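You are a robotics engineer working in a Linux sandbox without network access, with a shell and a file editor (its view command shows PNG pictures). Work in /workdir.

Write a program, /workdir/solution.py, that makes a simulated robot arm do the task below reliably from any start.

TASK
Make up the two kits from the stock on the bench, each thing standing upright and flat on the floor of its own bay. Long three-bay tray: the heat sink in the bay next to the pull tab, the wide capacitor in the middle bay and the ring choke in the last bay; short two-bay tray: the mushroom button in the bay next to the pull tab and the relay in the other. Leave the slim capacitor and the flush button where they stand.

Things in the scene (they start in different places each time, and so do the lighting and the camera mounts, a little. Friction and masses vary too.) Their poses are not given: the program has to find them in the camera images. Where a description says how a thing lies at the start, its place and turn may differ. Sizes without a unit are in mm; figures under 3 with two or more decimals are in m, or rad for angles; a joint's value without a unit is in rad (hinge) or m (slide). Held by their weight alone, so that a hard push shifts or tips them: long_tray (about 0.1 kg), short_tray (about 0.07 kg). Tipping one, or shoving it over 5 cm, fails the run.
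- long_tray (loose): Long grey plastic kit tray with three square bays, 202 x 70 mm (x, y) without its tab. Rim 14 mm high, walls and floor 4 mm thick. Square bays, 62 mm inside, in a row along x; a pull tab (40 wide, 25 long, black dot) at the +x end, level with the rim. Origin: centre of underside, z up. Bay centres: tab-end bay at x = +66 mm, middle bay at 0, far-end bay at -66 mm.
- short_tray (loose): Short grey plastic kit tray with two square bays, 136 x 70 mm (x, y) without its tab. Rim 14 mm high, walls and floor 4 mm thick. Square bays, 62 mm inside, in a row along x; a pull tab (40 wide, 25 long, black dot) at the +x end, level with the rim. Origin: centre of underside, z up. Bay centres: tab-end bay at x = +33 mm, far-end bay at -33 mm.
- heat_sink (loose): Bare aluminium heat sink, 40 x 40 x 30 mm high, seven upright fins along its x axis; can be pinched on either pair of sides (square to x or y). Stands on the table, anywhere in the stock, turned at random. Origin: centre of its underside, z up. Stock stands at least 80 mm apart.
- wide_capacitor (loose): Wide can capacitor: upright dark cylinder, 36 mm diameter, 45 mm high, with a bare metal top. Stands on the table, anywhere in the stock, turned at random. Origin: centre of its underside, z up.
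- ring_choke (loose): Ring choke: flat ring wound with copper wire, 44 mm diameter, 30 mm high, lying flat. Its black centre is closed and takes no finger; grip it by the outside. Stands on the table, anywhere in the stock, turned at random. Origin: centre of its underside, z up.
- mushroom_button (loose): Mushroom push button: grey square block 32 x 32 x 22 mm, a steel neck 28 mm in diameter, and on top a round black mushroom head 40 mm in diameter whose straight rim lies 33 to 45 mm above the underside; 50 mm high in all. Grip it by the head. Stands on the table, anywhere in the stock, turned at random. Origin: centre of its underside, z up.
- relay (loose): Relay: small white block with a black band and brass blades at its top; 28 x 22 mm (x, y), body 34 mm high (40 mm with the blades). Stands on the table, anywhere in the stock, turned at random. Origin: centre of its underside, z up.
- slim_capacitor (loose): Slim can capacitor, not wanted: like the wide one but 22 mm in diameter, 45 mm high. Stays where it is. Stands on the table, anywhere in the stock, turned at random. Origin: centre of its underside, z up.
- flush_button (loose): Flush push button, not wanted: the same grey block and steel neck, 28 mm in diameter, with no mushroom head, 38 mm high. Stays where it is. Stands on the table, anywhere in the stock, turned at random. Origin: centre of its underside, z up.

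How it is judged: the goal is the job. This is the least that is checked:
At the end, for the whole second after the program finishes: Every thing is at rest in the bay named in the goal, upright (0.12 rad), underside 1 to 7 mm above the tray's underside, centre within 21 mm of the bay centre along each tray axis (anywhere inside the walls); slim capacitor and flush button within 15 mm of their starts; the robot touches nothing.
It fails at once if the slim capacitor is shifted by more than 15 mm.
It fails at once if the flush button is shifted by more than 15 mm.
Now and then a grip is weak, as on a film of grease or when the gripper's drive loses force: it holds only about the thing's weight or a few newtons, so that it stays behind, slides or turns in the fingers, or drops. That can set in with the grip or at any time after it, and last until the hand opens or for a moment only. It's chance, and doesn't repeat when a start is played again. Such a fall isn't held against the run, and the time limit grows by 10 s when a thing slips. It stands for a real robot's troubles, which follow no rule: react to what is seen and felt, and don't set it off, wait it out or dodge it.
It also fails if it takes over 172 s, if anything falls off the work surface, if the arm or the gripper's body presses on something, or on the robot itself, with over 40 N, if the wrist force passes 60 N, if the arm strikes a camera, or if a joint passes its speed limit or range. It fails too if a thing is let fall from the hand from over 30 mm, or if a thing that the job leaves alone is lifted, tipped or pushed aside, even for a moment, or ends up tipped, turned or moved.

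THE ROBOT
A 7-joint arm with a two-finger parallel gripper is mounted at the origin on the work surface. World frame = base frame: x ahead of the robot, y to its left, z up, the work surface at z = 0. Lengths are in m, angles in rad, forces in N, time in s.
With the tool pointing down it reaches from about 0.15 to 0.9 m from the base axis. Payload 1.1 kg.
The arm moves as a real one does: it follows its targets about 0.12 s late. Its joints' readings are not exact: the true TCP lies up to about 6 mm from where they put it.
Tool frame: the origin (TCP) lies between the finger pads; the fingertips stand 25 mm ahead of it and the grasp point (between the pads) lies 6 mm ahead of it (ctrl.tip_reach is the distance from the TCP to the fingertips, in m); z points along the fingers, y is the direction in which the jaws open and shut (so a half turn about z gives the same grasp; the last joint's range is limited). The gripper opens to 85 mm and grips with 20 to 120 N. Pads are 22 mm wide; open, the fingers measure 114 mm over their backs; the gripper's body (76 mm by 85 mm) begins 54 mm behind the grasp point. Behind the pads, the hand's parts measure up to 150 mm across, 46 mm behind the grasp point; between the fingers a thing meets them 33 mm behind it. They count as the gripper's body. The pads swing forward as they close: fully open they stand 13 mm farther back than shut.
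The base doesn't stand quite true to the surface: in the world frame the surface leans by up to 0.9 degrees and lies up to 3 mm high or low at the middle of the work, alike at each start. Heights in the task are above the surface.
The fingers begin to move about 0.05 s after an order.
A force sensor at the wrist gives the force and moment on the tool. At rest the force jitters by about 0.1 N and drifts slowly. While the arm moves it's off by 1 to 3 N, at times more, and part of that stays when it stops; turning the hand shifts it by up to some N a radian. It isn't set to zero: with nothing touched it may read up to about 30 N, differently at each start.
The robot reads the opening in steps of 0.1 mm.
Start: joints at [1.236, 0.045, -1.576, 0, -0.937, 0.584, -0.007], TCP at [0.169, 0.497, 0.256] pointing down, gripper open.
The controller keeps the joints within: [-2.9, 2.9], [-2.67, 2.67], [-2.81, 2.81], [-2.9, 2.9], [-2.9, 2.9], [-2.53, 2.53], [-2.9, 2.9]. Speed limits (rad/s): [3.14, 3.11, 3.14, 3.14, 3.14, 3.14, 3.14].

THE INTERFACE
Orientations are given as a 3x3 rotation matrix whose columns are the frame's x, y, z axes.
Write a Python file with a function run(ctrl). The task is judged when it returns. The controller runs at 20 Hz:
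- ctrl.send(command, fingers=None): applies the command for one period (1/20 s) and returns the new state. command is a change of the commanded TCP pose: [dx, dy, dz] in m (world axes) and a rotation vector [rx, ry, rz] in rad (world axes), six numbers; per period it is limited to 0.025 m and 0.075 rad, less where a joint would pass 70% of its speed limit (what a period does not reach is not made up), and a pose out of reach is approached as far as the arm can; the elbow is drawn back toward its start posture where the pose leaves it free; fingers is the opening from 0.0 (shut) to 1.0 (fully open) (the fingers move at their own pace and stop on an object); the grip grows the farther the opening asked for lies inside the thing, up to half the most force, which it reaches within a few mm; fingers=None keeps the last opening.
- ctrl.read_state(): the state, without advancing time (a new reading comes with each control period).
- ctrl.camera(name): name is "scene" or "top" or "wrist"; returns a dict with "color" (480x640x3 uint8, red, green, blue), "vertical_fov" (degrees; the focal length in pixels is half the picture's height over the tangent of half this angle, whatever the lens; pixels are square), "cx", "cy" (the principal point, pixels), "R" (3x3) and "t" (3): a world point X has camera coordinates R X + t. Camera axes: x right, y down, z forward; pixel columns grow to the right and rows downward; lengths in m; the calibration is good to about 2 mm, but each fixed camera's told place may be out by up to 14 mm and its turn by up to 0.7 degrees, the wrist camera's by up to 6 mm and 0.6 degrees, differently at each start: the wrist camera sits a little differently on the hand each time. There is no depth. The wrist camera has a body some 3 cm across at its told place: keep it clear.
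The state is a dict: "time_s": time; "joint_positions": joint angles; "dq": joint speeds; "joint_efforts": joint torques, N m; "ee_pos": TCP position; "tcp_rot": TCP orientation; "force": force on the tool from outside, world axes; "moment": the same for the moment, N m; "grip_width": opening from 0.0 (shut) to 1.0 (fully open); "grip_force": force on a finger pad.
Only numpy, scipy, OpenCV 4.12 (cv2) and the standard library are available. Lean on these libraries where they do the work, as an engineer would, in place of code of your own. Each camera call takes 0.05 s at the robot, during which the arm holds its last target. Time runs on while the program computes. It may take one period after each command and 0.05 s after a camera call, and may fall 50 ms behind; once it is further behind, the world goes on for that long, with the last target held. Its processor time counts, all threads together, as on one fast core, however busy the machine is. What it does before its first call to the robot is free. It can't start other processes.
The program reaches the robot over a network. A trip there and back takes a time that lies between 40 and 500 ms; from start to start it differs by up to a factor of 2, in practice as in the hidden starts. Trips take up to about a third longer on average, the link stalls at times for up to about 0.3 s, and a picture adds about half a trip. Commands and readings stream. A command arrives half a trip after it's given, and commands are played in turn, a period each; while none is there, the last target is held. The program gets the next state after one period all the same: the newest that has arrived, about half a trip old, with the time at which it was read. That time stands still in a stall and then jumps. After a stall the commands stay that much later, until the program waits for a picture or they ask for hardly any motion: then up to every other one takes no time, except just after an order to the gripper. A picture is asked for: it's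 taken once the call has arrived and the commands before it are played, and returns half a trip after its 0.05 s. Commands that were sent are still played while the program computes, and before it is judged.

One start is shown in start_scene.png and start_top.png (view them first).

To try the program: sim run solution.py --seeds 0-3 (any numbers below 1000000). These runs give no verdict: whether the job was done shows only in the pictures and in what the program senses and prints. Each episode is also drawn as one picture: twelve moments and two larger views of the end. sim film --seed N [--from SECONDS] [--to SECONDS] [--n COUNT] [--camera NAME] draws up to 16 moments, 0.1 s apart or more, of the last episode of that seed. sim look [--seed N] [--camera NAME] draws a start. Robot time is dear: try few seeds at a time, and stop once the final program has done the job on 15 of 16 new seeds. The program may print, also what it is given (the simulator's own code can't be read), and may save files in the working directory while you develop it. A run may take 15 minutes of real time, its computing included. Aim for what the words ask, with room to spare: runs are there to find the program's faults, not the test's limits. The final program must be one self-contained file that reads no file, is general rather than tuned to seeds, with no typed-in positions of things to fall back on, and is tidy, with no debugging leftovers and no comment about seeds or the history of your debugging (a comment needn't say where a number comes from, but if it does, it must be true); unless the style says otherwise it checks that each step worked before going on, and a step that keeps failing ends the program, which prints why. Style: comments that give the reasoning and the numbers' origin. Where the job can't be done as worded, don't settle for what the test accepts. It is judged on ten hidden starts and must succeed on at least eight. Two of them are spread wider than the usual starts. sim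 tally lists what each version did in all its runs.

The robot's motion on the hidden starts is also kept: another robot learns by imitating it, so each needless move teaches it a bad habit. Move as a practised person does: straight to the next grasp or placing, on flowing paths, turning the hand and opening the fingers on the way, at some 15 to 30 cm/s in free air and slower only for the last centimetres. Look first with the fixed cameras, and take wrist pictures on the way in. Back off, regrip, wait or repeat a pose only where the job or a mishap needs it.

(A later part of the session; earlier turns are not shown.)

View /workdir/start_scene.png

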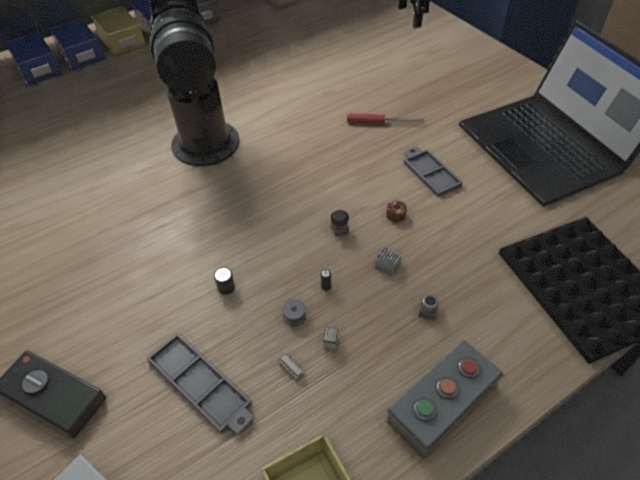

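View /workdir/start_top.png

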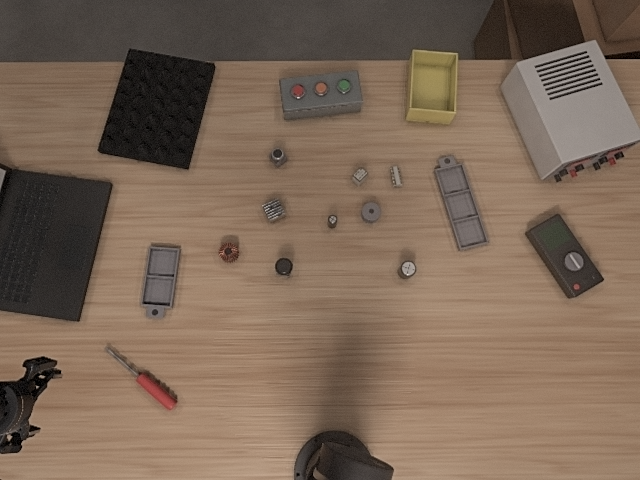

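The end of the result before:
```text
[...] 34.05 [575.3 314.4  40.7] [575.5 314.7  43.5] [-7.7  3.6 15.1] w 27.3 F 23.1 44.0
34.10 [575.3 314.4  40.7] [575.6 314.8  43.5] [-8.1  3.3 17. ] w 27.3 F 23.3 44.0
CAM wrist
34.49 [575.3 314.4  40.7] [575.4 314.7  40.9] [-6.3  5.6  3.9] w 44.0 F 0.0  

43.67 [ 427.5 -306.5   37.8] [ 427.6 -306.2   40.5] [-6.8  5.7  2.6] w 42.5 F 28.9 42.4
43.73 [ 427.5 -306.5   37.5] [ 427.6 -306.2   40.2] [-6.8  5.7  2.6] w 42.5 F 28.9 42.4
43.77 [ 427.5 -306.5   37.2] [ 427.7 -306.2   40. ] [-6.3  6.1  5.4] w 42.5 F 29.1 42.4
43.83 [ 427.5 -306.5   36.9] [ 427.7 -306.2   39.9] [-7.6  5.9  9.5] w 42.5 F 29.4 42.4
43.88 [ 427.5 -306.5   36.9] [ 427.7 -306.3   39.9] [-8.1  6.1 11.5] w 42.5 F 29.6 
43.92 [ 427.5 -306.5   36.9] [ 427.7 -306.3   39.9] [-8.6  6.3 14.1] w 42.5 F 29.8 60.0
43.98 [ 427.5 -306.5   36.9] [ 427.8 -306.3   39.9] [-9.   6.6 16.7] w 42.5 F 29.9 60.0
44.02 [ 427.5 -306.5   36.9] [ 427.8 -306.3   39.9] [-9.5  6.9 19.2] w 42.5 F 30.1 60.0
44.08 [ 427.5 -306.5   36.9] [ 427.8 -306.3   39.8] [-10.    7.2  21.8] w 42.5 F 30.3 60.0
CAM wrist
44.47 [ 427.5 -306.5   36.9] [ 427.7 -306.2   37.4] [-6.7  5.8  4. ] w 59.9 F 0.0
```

```bash
cd /workdir && cp f_task_d.bak src/f_task.py && python3 build.py && cmp solution.py v_d.py && grep -n -i -E "give way|eased|about 20 N" solution.py; sim run solution.py --seeds 304-307 | grep -v drawn; python3 ends.py 304 305 306 307
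```

View /workdir/ends.png

```text
909:        self.eased = 0.0  # the opening that holds it lightly
1100:                self.eased = arm.opening + 0.0007  # about 20 N: the pads give 1 mm for 30 to 45 N
1110:        thing may then hang lower, and would no longer give way on landing.
1145:        """Lower by up to depth until the thing rests, with the grip eased so that it can give way."""
1146:        self.arm.creep(depth, 3, self.eased, self.empty)
1181:        released = arm.look()
1182:        shift, fit = picture_shift(view, released, top - [0, shift])
1186:        thing.disturbed = moved or fit < 0.3 or abs(shift) > 8 or released.tcp[2] > floor[2] + 0.005
seed 304: ran (38.47 s, 0.19 s of it while the program computed)
  peaks (forces smoothed over 0.04 s; joint_speed as a share of its limit): {'wrist_N': 26.41, 'joint_speed': 0.24}
  printed:
    Both kits are made up.
seed 305: ran (36.86 s, 0.21 s of it while the program computed)
  peaks (forces smoothed over 0.04 s; joint_speed as a share of its limit): {'wrist_N': 24.61, 'joint_speed': 0.34}
  printed:
    Both kits are made up.
seed 306: ran (41.13 s, 0.19 s of it while the program computed)
  peaks (forces smoothed over 0.04 s; joint_speed as a share of its limit): {'wrist_N': 23.2, 'joint_speed': 0.33}
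  printed:
    Both kits are made up.
seed 307: ran (42.37 s, 0.16 s of it while the program computed)
  peaks (forces smoothed over 0.04 s; joint_speed as a share of its limit): {'wrist_N': 29.03, 'joint_speed': 0.39}
  printed:
    ring choke: it has moved in the fingers
    Both kits are made up.
4 run
```

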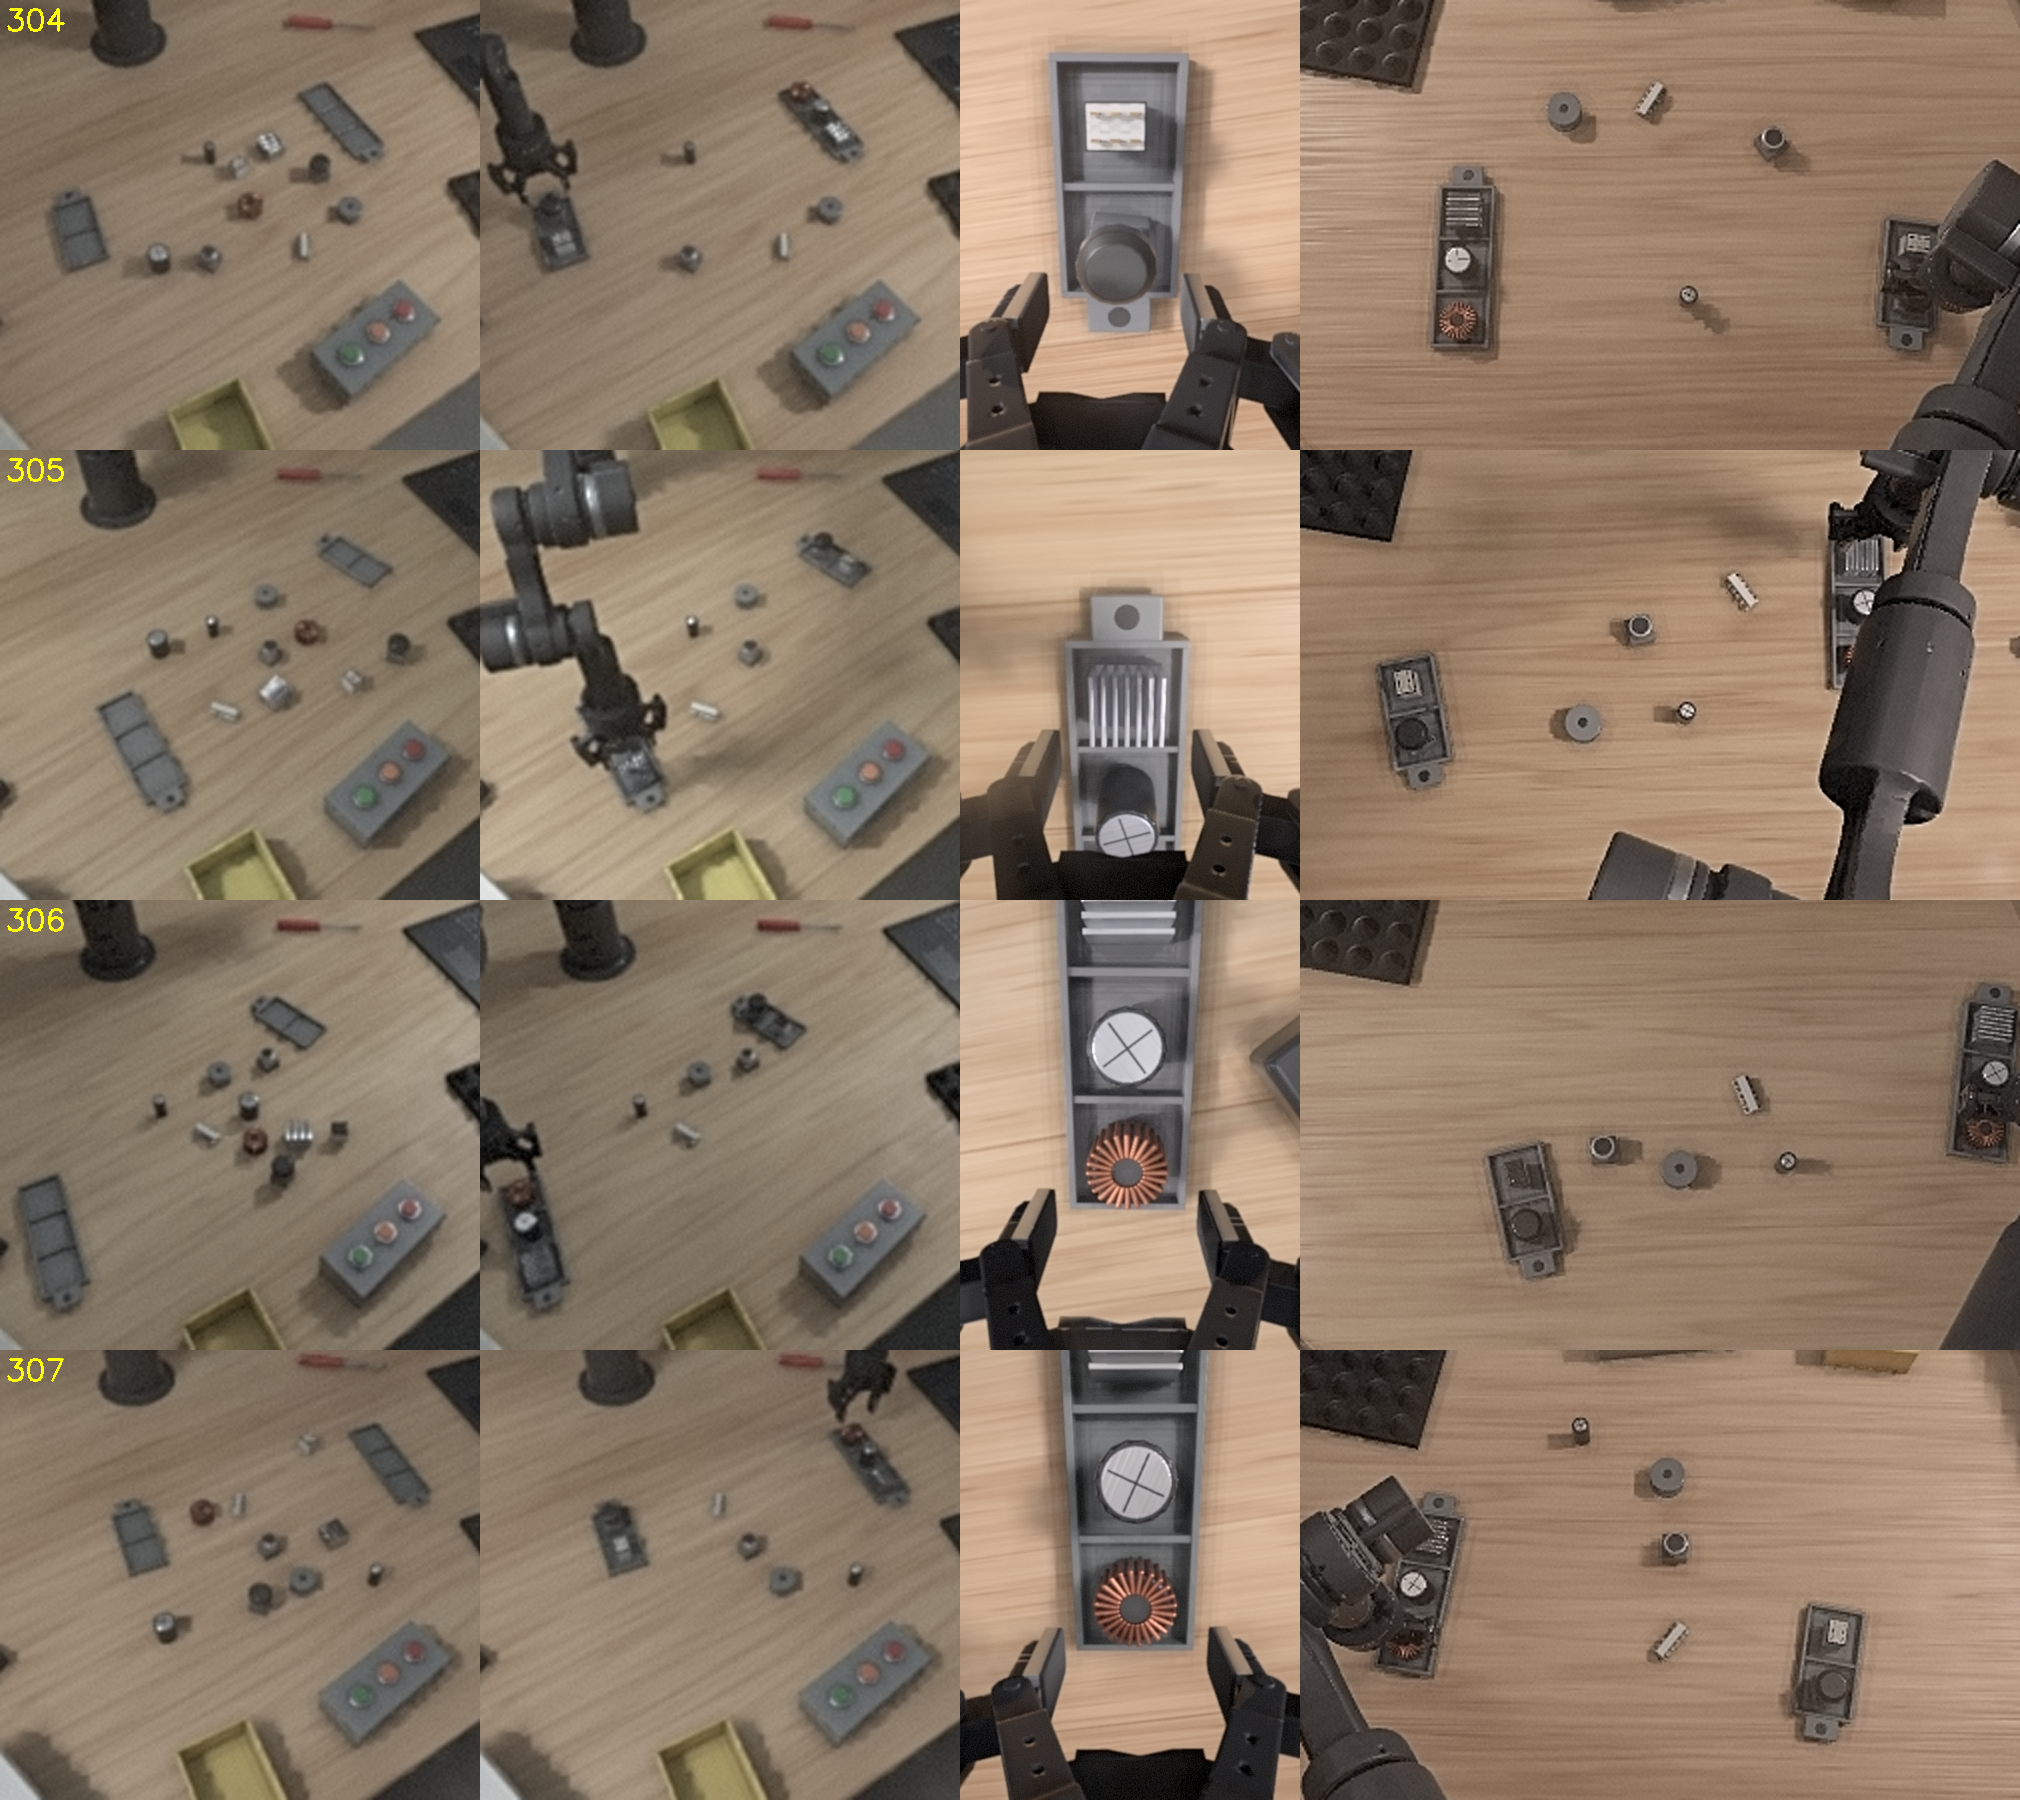

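```bash
cd /workdir && sim run solution.py --seeds 308-311 | grep -v drawn; python3 ends.py 308 309 310 311; sim film --seed 305 --n 8 --camera wrist --from 20 --to 35; cp $(ls -t pics/part_*_305.png | head -1) m.png
```

View /workdir/ends.png

View /workdir/m.png

```text
seed 308: ran (39.5 s, 0.2 s of it while the program computed)
  peaks (forces smoothed over 0.04 s; joint_speed as a share of its limit): {'wrist_N': 28.27, 'joint_speed': 0.28}
  printed:
    heat sink: the grip went weak on the way
    Both kits are made up.
seed 309: ran (40.79 s, 0.29 s of it while the program computed)
  peaks (forces smoothed over 0.04 s; joint_speed as a share of its limit): {'wrist_N': 24.82, 'joint_speed': 0.37}
  printed:
    wide capacitor: the grip is weak (31 N), gripping afresh
    relay: it has moved in the fingers
    Both kits are made up.
seed 310: ran (39.66 s, 0.12 s of it while the program computed)
  peaks (forces smoothed over 0.04 s; joint_speed as a share of its limit): {'wrist_N': 27.84, 'joint_speed': 0.27}
  printed:
    Both kits are made up.
seed 311: ran (38.41 s, 0.19 s of it while the program computed)
  peaks (forces smoothed over 0.04 s; joint_speed as a share of its limit): {'wrist_N': 25.71, 'joint_speed': 0.27}
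  printed:
    Both kits are made up.
4 run
picture: /workdir/pics/part_8_305.png
```

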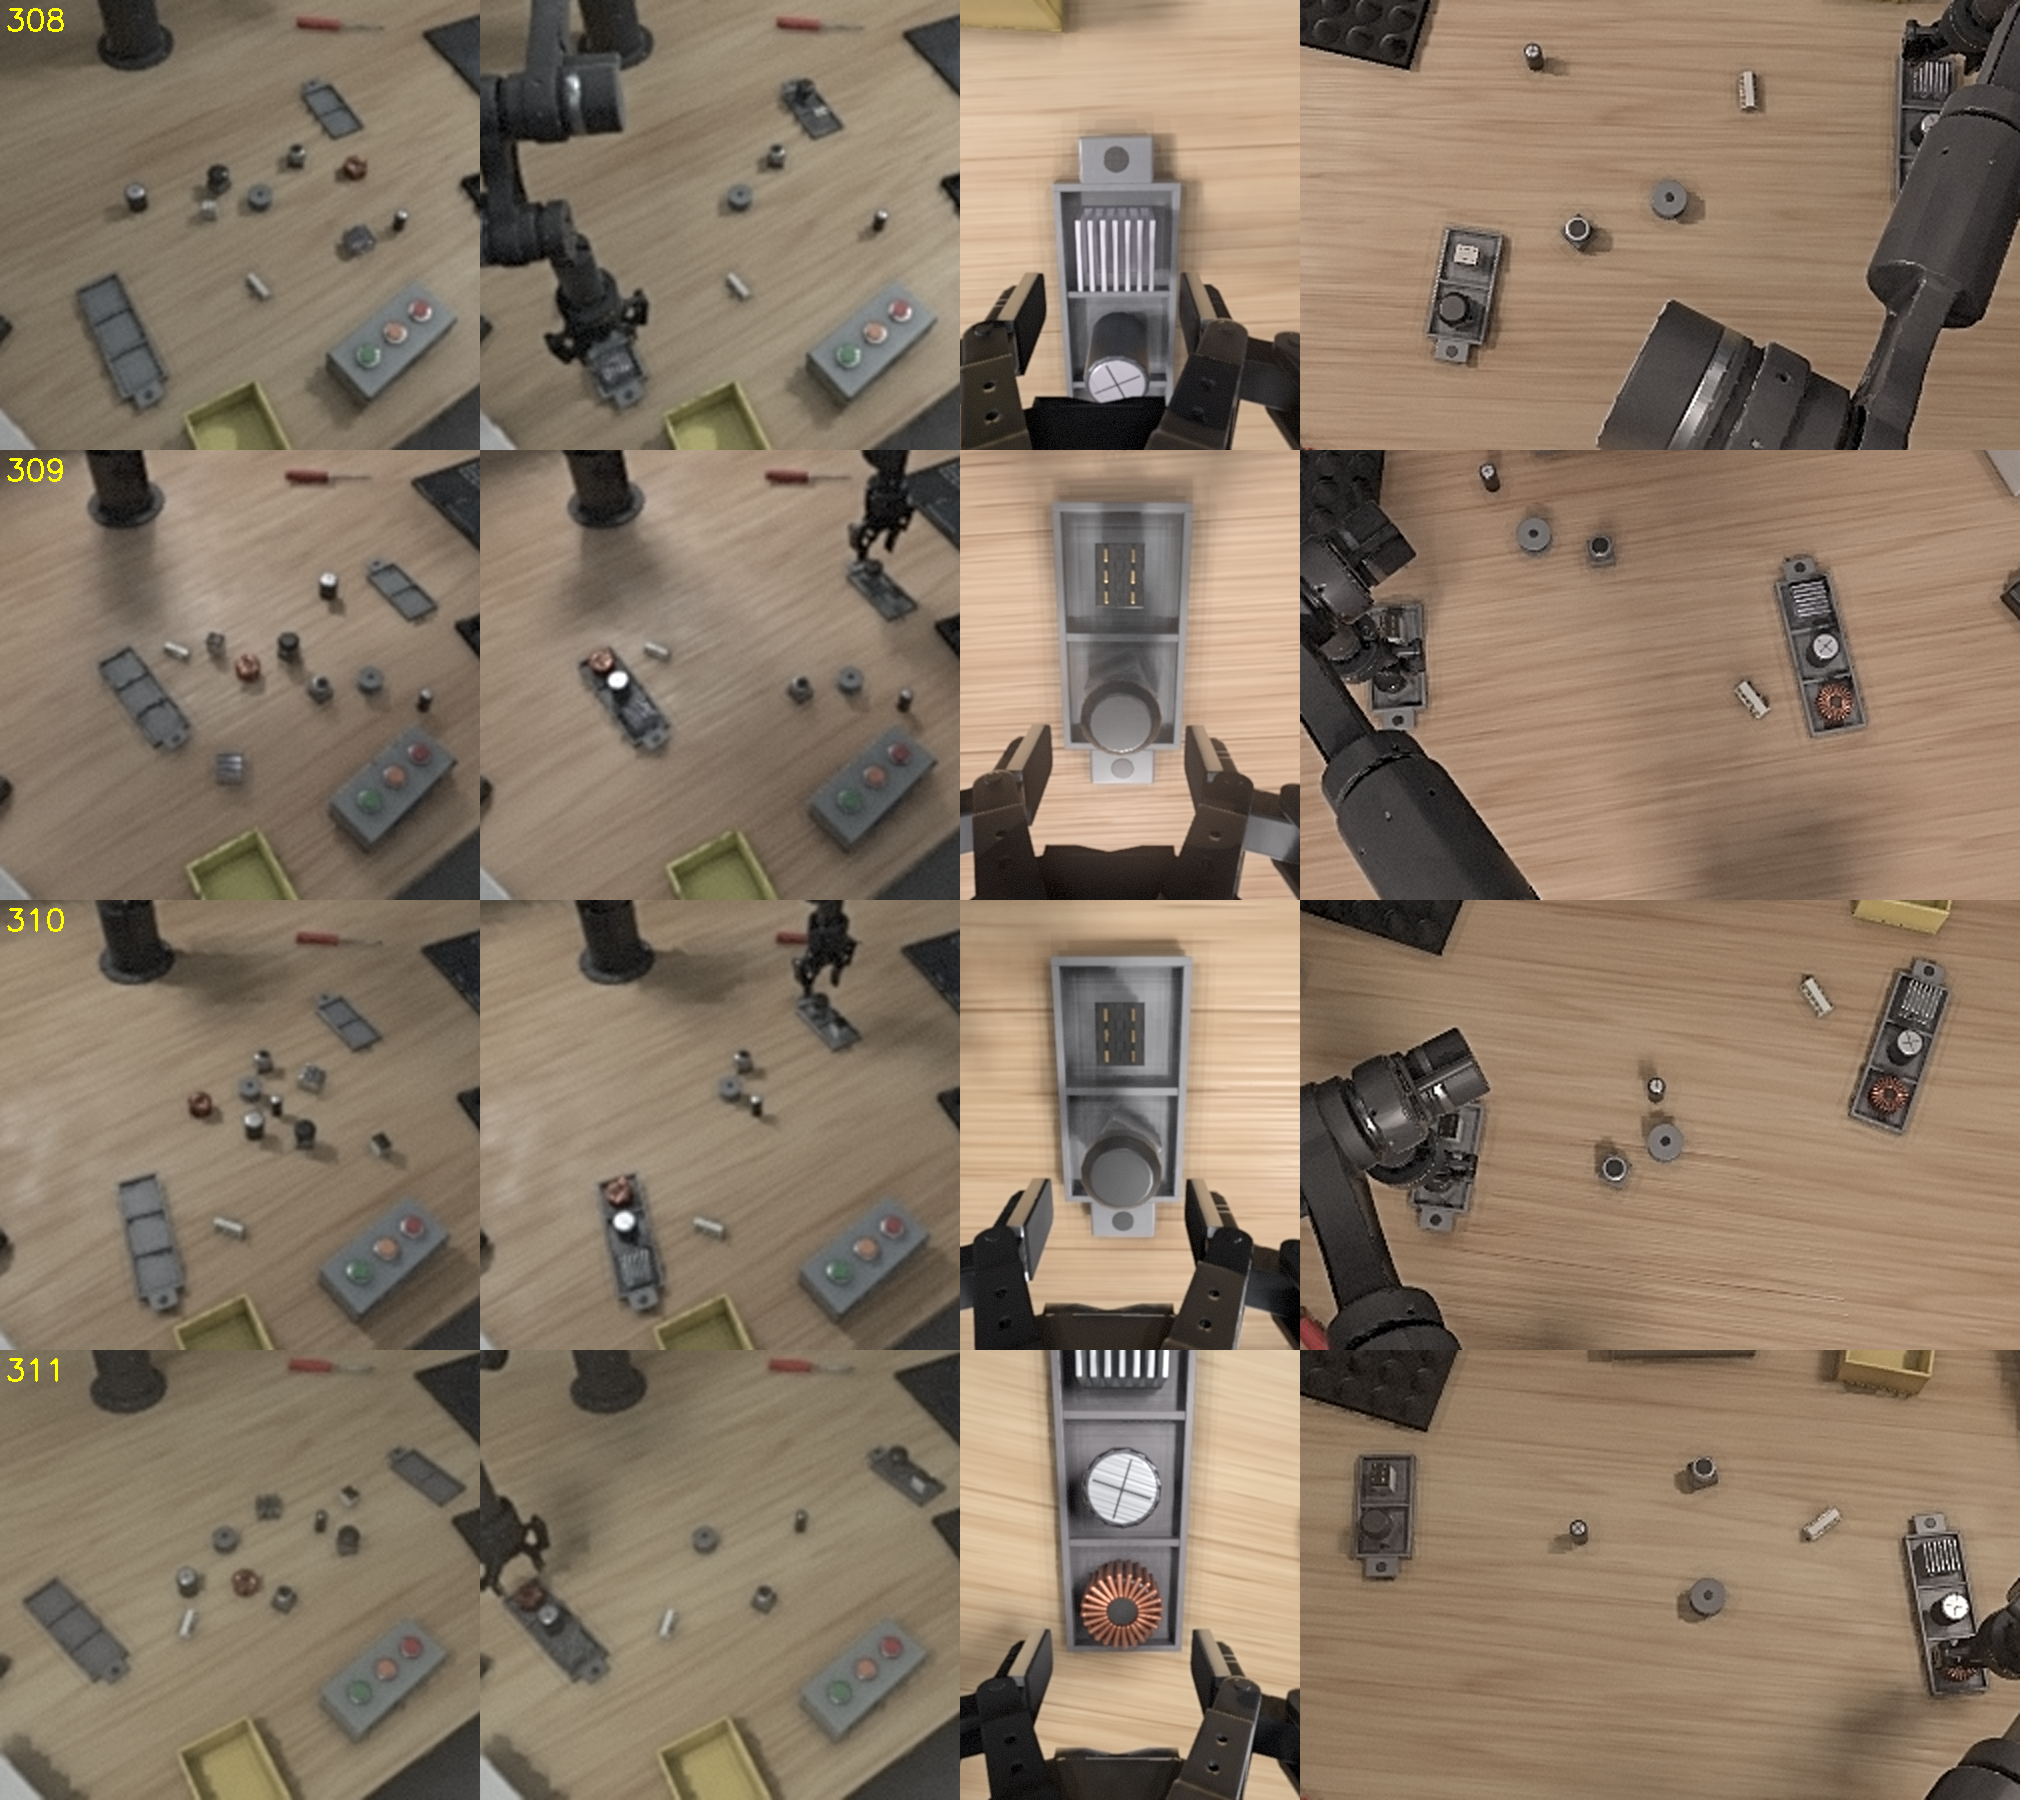

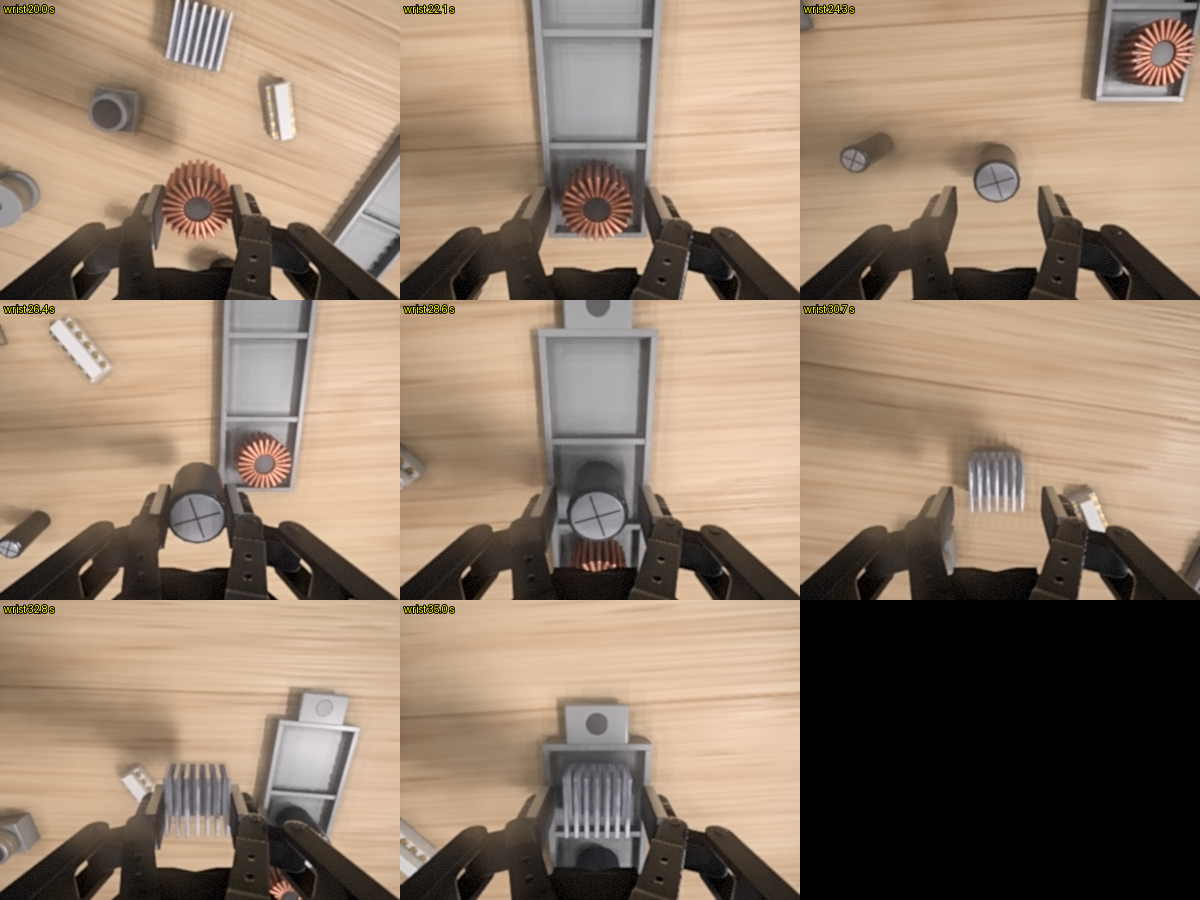

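```bash
cd /workdir && python3 - <<'E'
from sub import sub
sub('src/f_task.py',("# about 20 N: the pads give 1 mm for 30 to 45 N","# leaves 20 to 30 N on the pads"),
("with the grip eased so that it can give way.","with the grip eased to let it settle."))
E
python3 build.py; diff v_d.py solution.py; sim run solution.py --seeds 312-315 | grep -v drawn; python3 ends.py 312 313 314 315; sim film --seed 308 --n 6 --camera top --from 22 --to 35; cp $(ls -t pics/part_*_308.png | head -1) m.png
```

View /workdir/ends.png

View /workdir/m.png

```text
1100c1100
<                 self.eased = arm.opening + 0.0007  # about 20 N: the pads give 1 mm for 30 to 45 N
---
>                 self.eased = arm.opening + 0.0007  # leaves 20 to 30 N on the pads
1145c1145
<         """Lower by up to depth until the thing rests, with the grip eased so that it can give way."""
---
>         """Lower by up to depth until the thing rests, with the grip eased to let it settle."""
seed 312: ran (36.43 s, 0.14 s of it while the program computed)
  peaks (forces smoothed over 0.04 s; joint_speed as a share of its limit): {'wrist_N': 25.08, 'joint_speed': 0.43}
  printed:
    Both kits are made up.
seed 313: ran (41.71 s, 0.13 s of it while the program computed)
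  peaks (forces smoothed over 0.04 s; joint_speed as a share of its limit): {'wrist_N': 22.31, 'joint_speed': 0.33}
  printed:
    Both kits are made up.
seed 314: ran (44.08 s, 0.18 s of it while the program computed)
  peaks (forces smoothed over 0.04 s; joint_speed as a share of its limit): {'wrist_N': 28.92, 'joint_speed': 0.25}
  printed:
    wide capacitor: the grip went weak on the way
    ring choke: the grip is weak (16 N), gripping afresh
    Both kits are made up.
seed 315: ran (37.77 s, 0.23 s of it while the program computed)
  peaks (forces smoothed over 0.04 s; joint_speed as a share of its limit): {'wrist_N': 25.96, 'joint_speed': 0.42}
  printed:
    Both kits are made up.
4 run
picture: /workdir/pics/part_9_308.png
```

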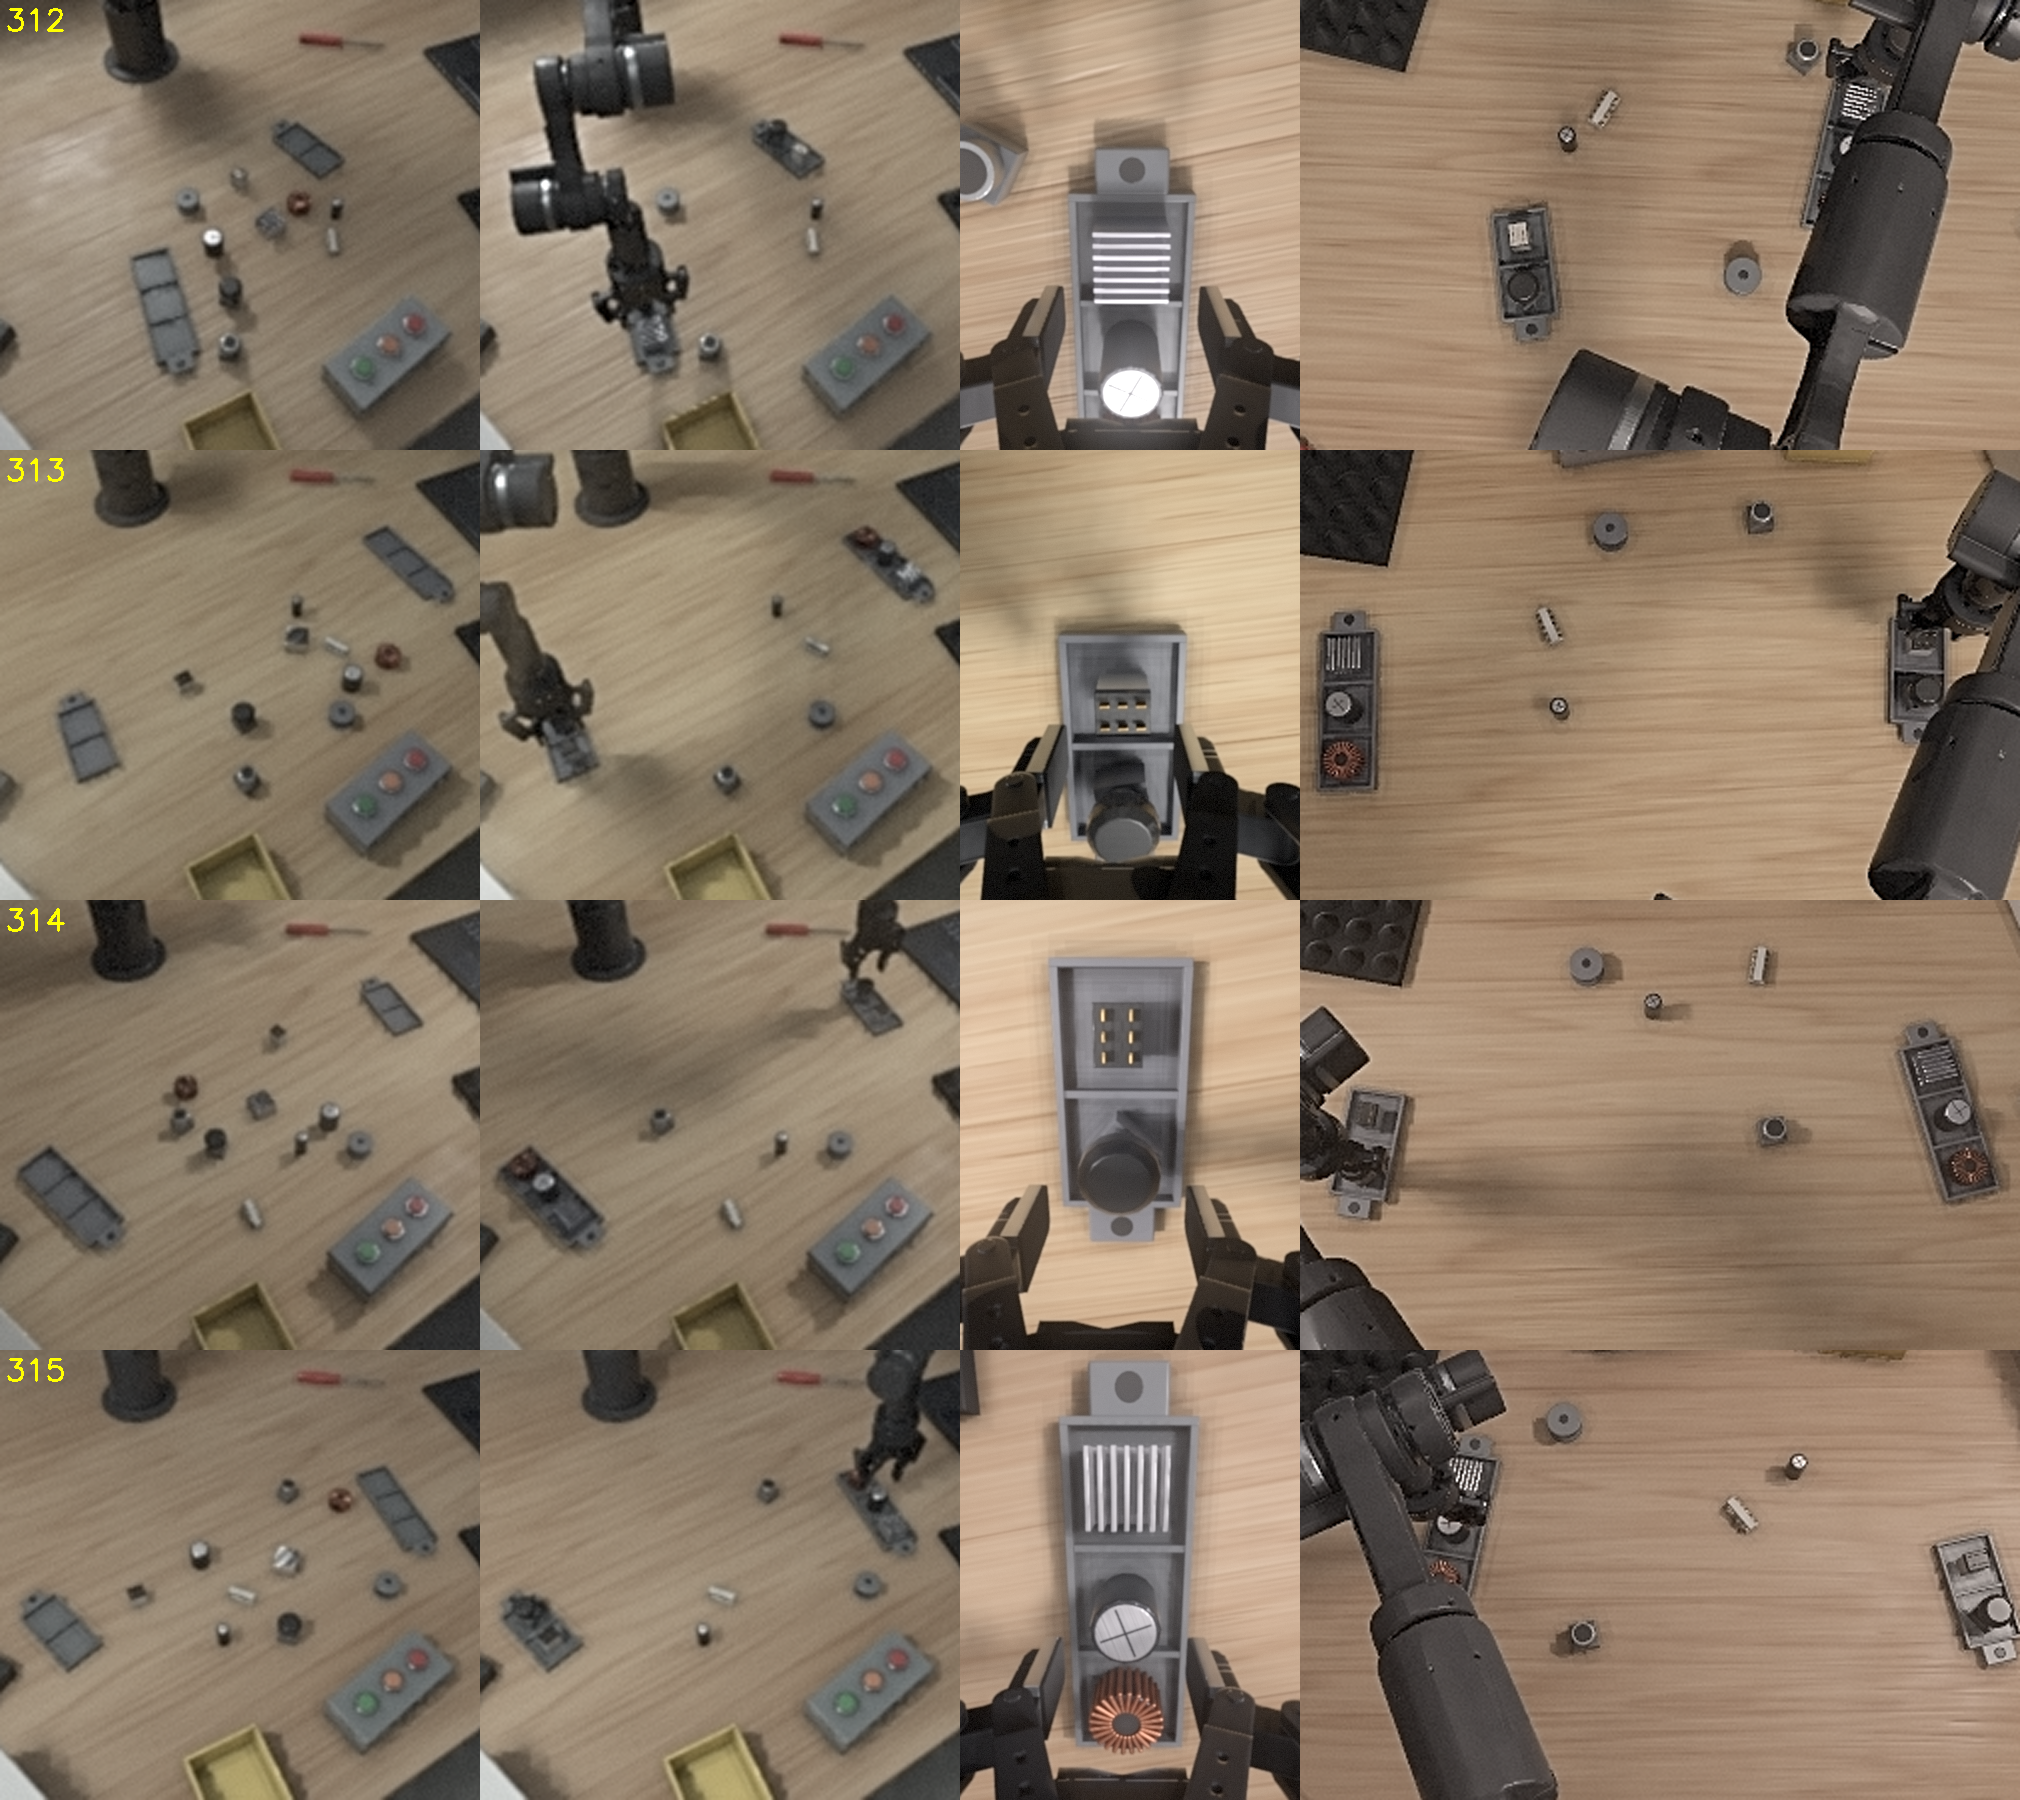

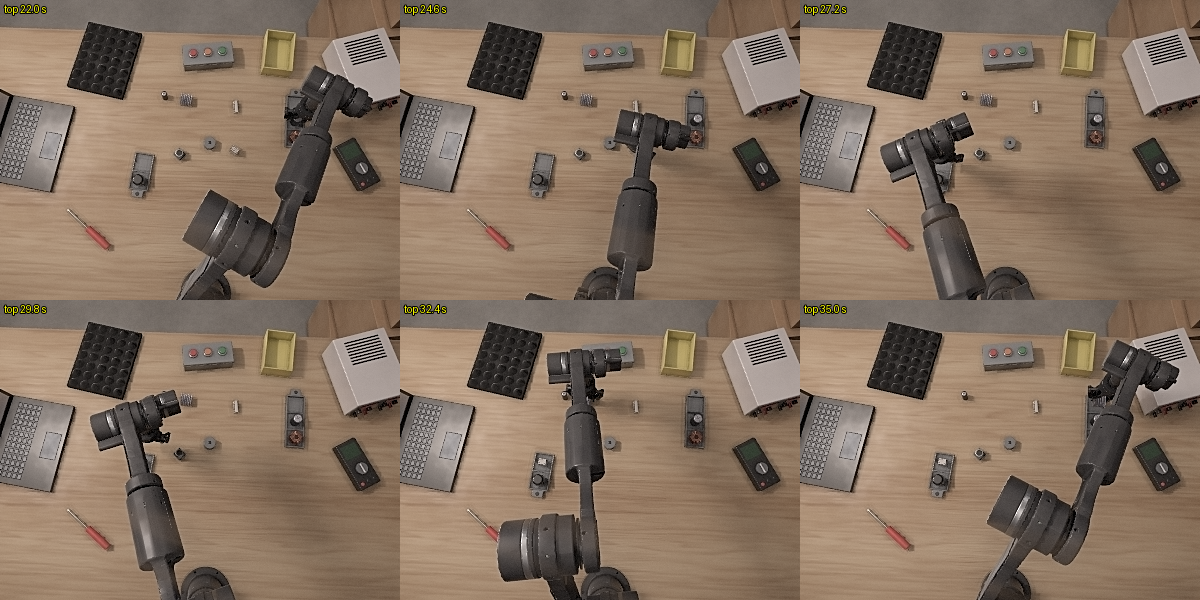

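```bash
cd /workdir && sim film --seed 312 --n 6 --camera top --from 22 --to 33; cp $(ls -t pics/part_*_312.png | head -1) m.png; sim tally | tail -60; grep -c -i -E "DBG|seed" solution.py; grep -E "^(import|from)" solution.py
```

View /workdir/m.png

```text
picture: /workdir/pics/part_10_312.png
versions 1-11: 37 runs
version 12, dev.py: 6 runs, on seeds 12-17; peak wrist force 28 N, highest fall 11 mm, largest shift of a thing to be left alone 0 mm
version 13, dev.py: 1 runs, on seeds 14; peak wrist force 24 N, highest fall 0 mm, largest shift of a thing to be left alone 0 mm
version 14, dev.py: 1 runs, on seeds 15; peak wrist force 31 N, highest fall 34 mm, largest shift of a thing to be left alone 0 mm
version 15, solution.py: 16 runs, on seeds 200-215; peak wrist force 31 N, highest fall 0 mm, largest shift of a thing to be left alone 0 mm
version 16, dev.py: 1 runs, on seeds 204; peak wrist force 27 N, highest fall 0 mm, largest shift of a thing to be left alone 0 mm
version 17, dev.py: 1 runs, on seeds 213; peak wrist force 60 N, highest fall 0 mm, largest shift of a thing to be left alone 0 mm
version 18, dev.py: 2 runs, on seeds 211,213; peak wrist force 62 N, highest fall 0 mm, largest shift of a thing to be left alone 0 mm
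version 19, dev.py: 1 runs, on seeds 211; peak wrist force 26 N, highest fall 0 mm, largest shift of a thing to be left alone 0 mm
version 20, solution.py: 12 runs, on seeds 300-311; peak wrist force 45 N, highest fall 0 mm, largest shift of a thing to be left alone 0 mm
version 21, dev.py: 1 runs, on seeds 303; peak wrist force 26 N, highest fall 0 mm, largest shift of a thing to be left alone 0 mm
version 22, dev.py: 1 runs, on seeds 303; peak wrist force 55 N, highest fall 0 mm, largest shift of a thing to be left alone 0 mm
version 23, solution.py as it stands: 4 runs, on seeds 312-315; peak wrist force 29 N, highest fall 0 mm, largest shift of a thing to be left alone 0 mm
0
from dataclasses import dataclass, field, replace
from functools import cache
from itertools import permutations
import cv2
import numpy as np
from scipy import ndimage
from scipy.optimize import least_squares, linear_sum_assignment
from scipy.spatial.transform import Rotation
```

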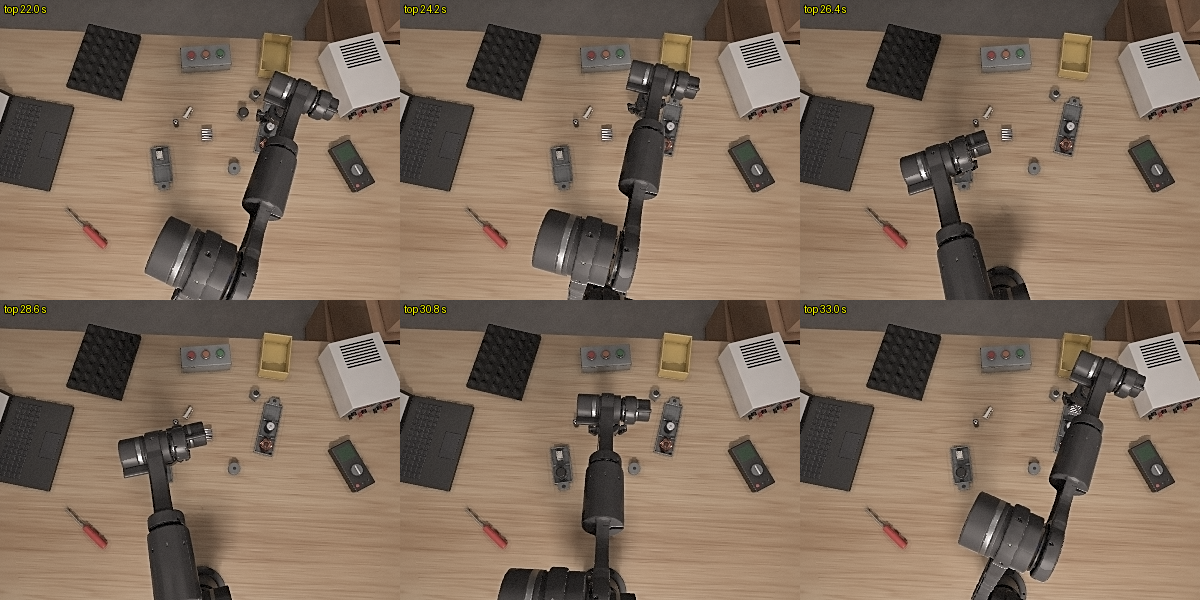

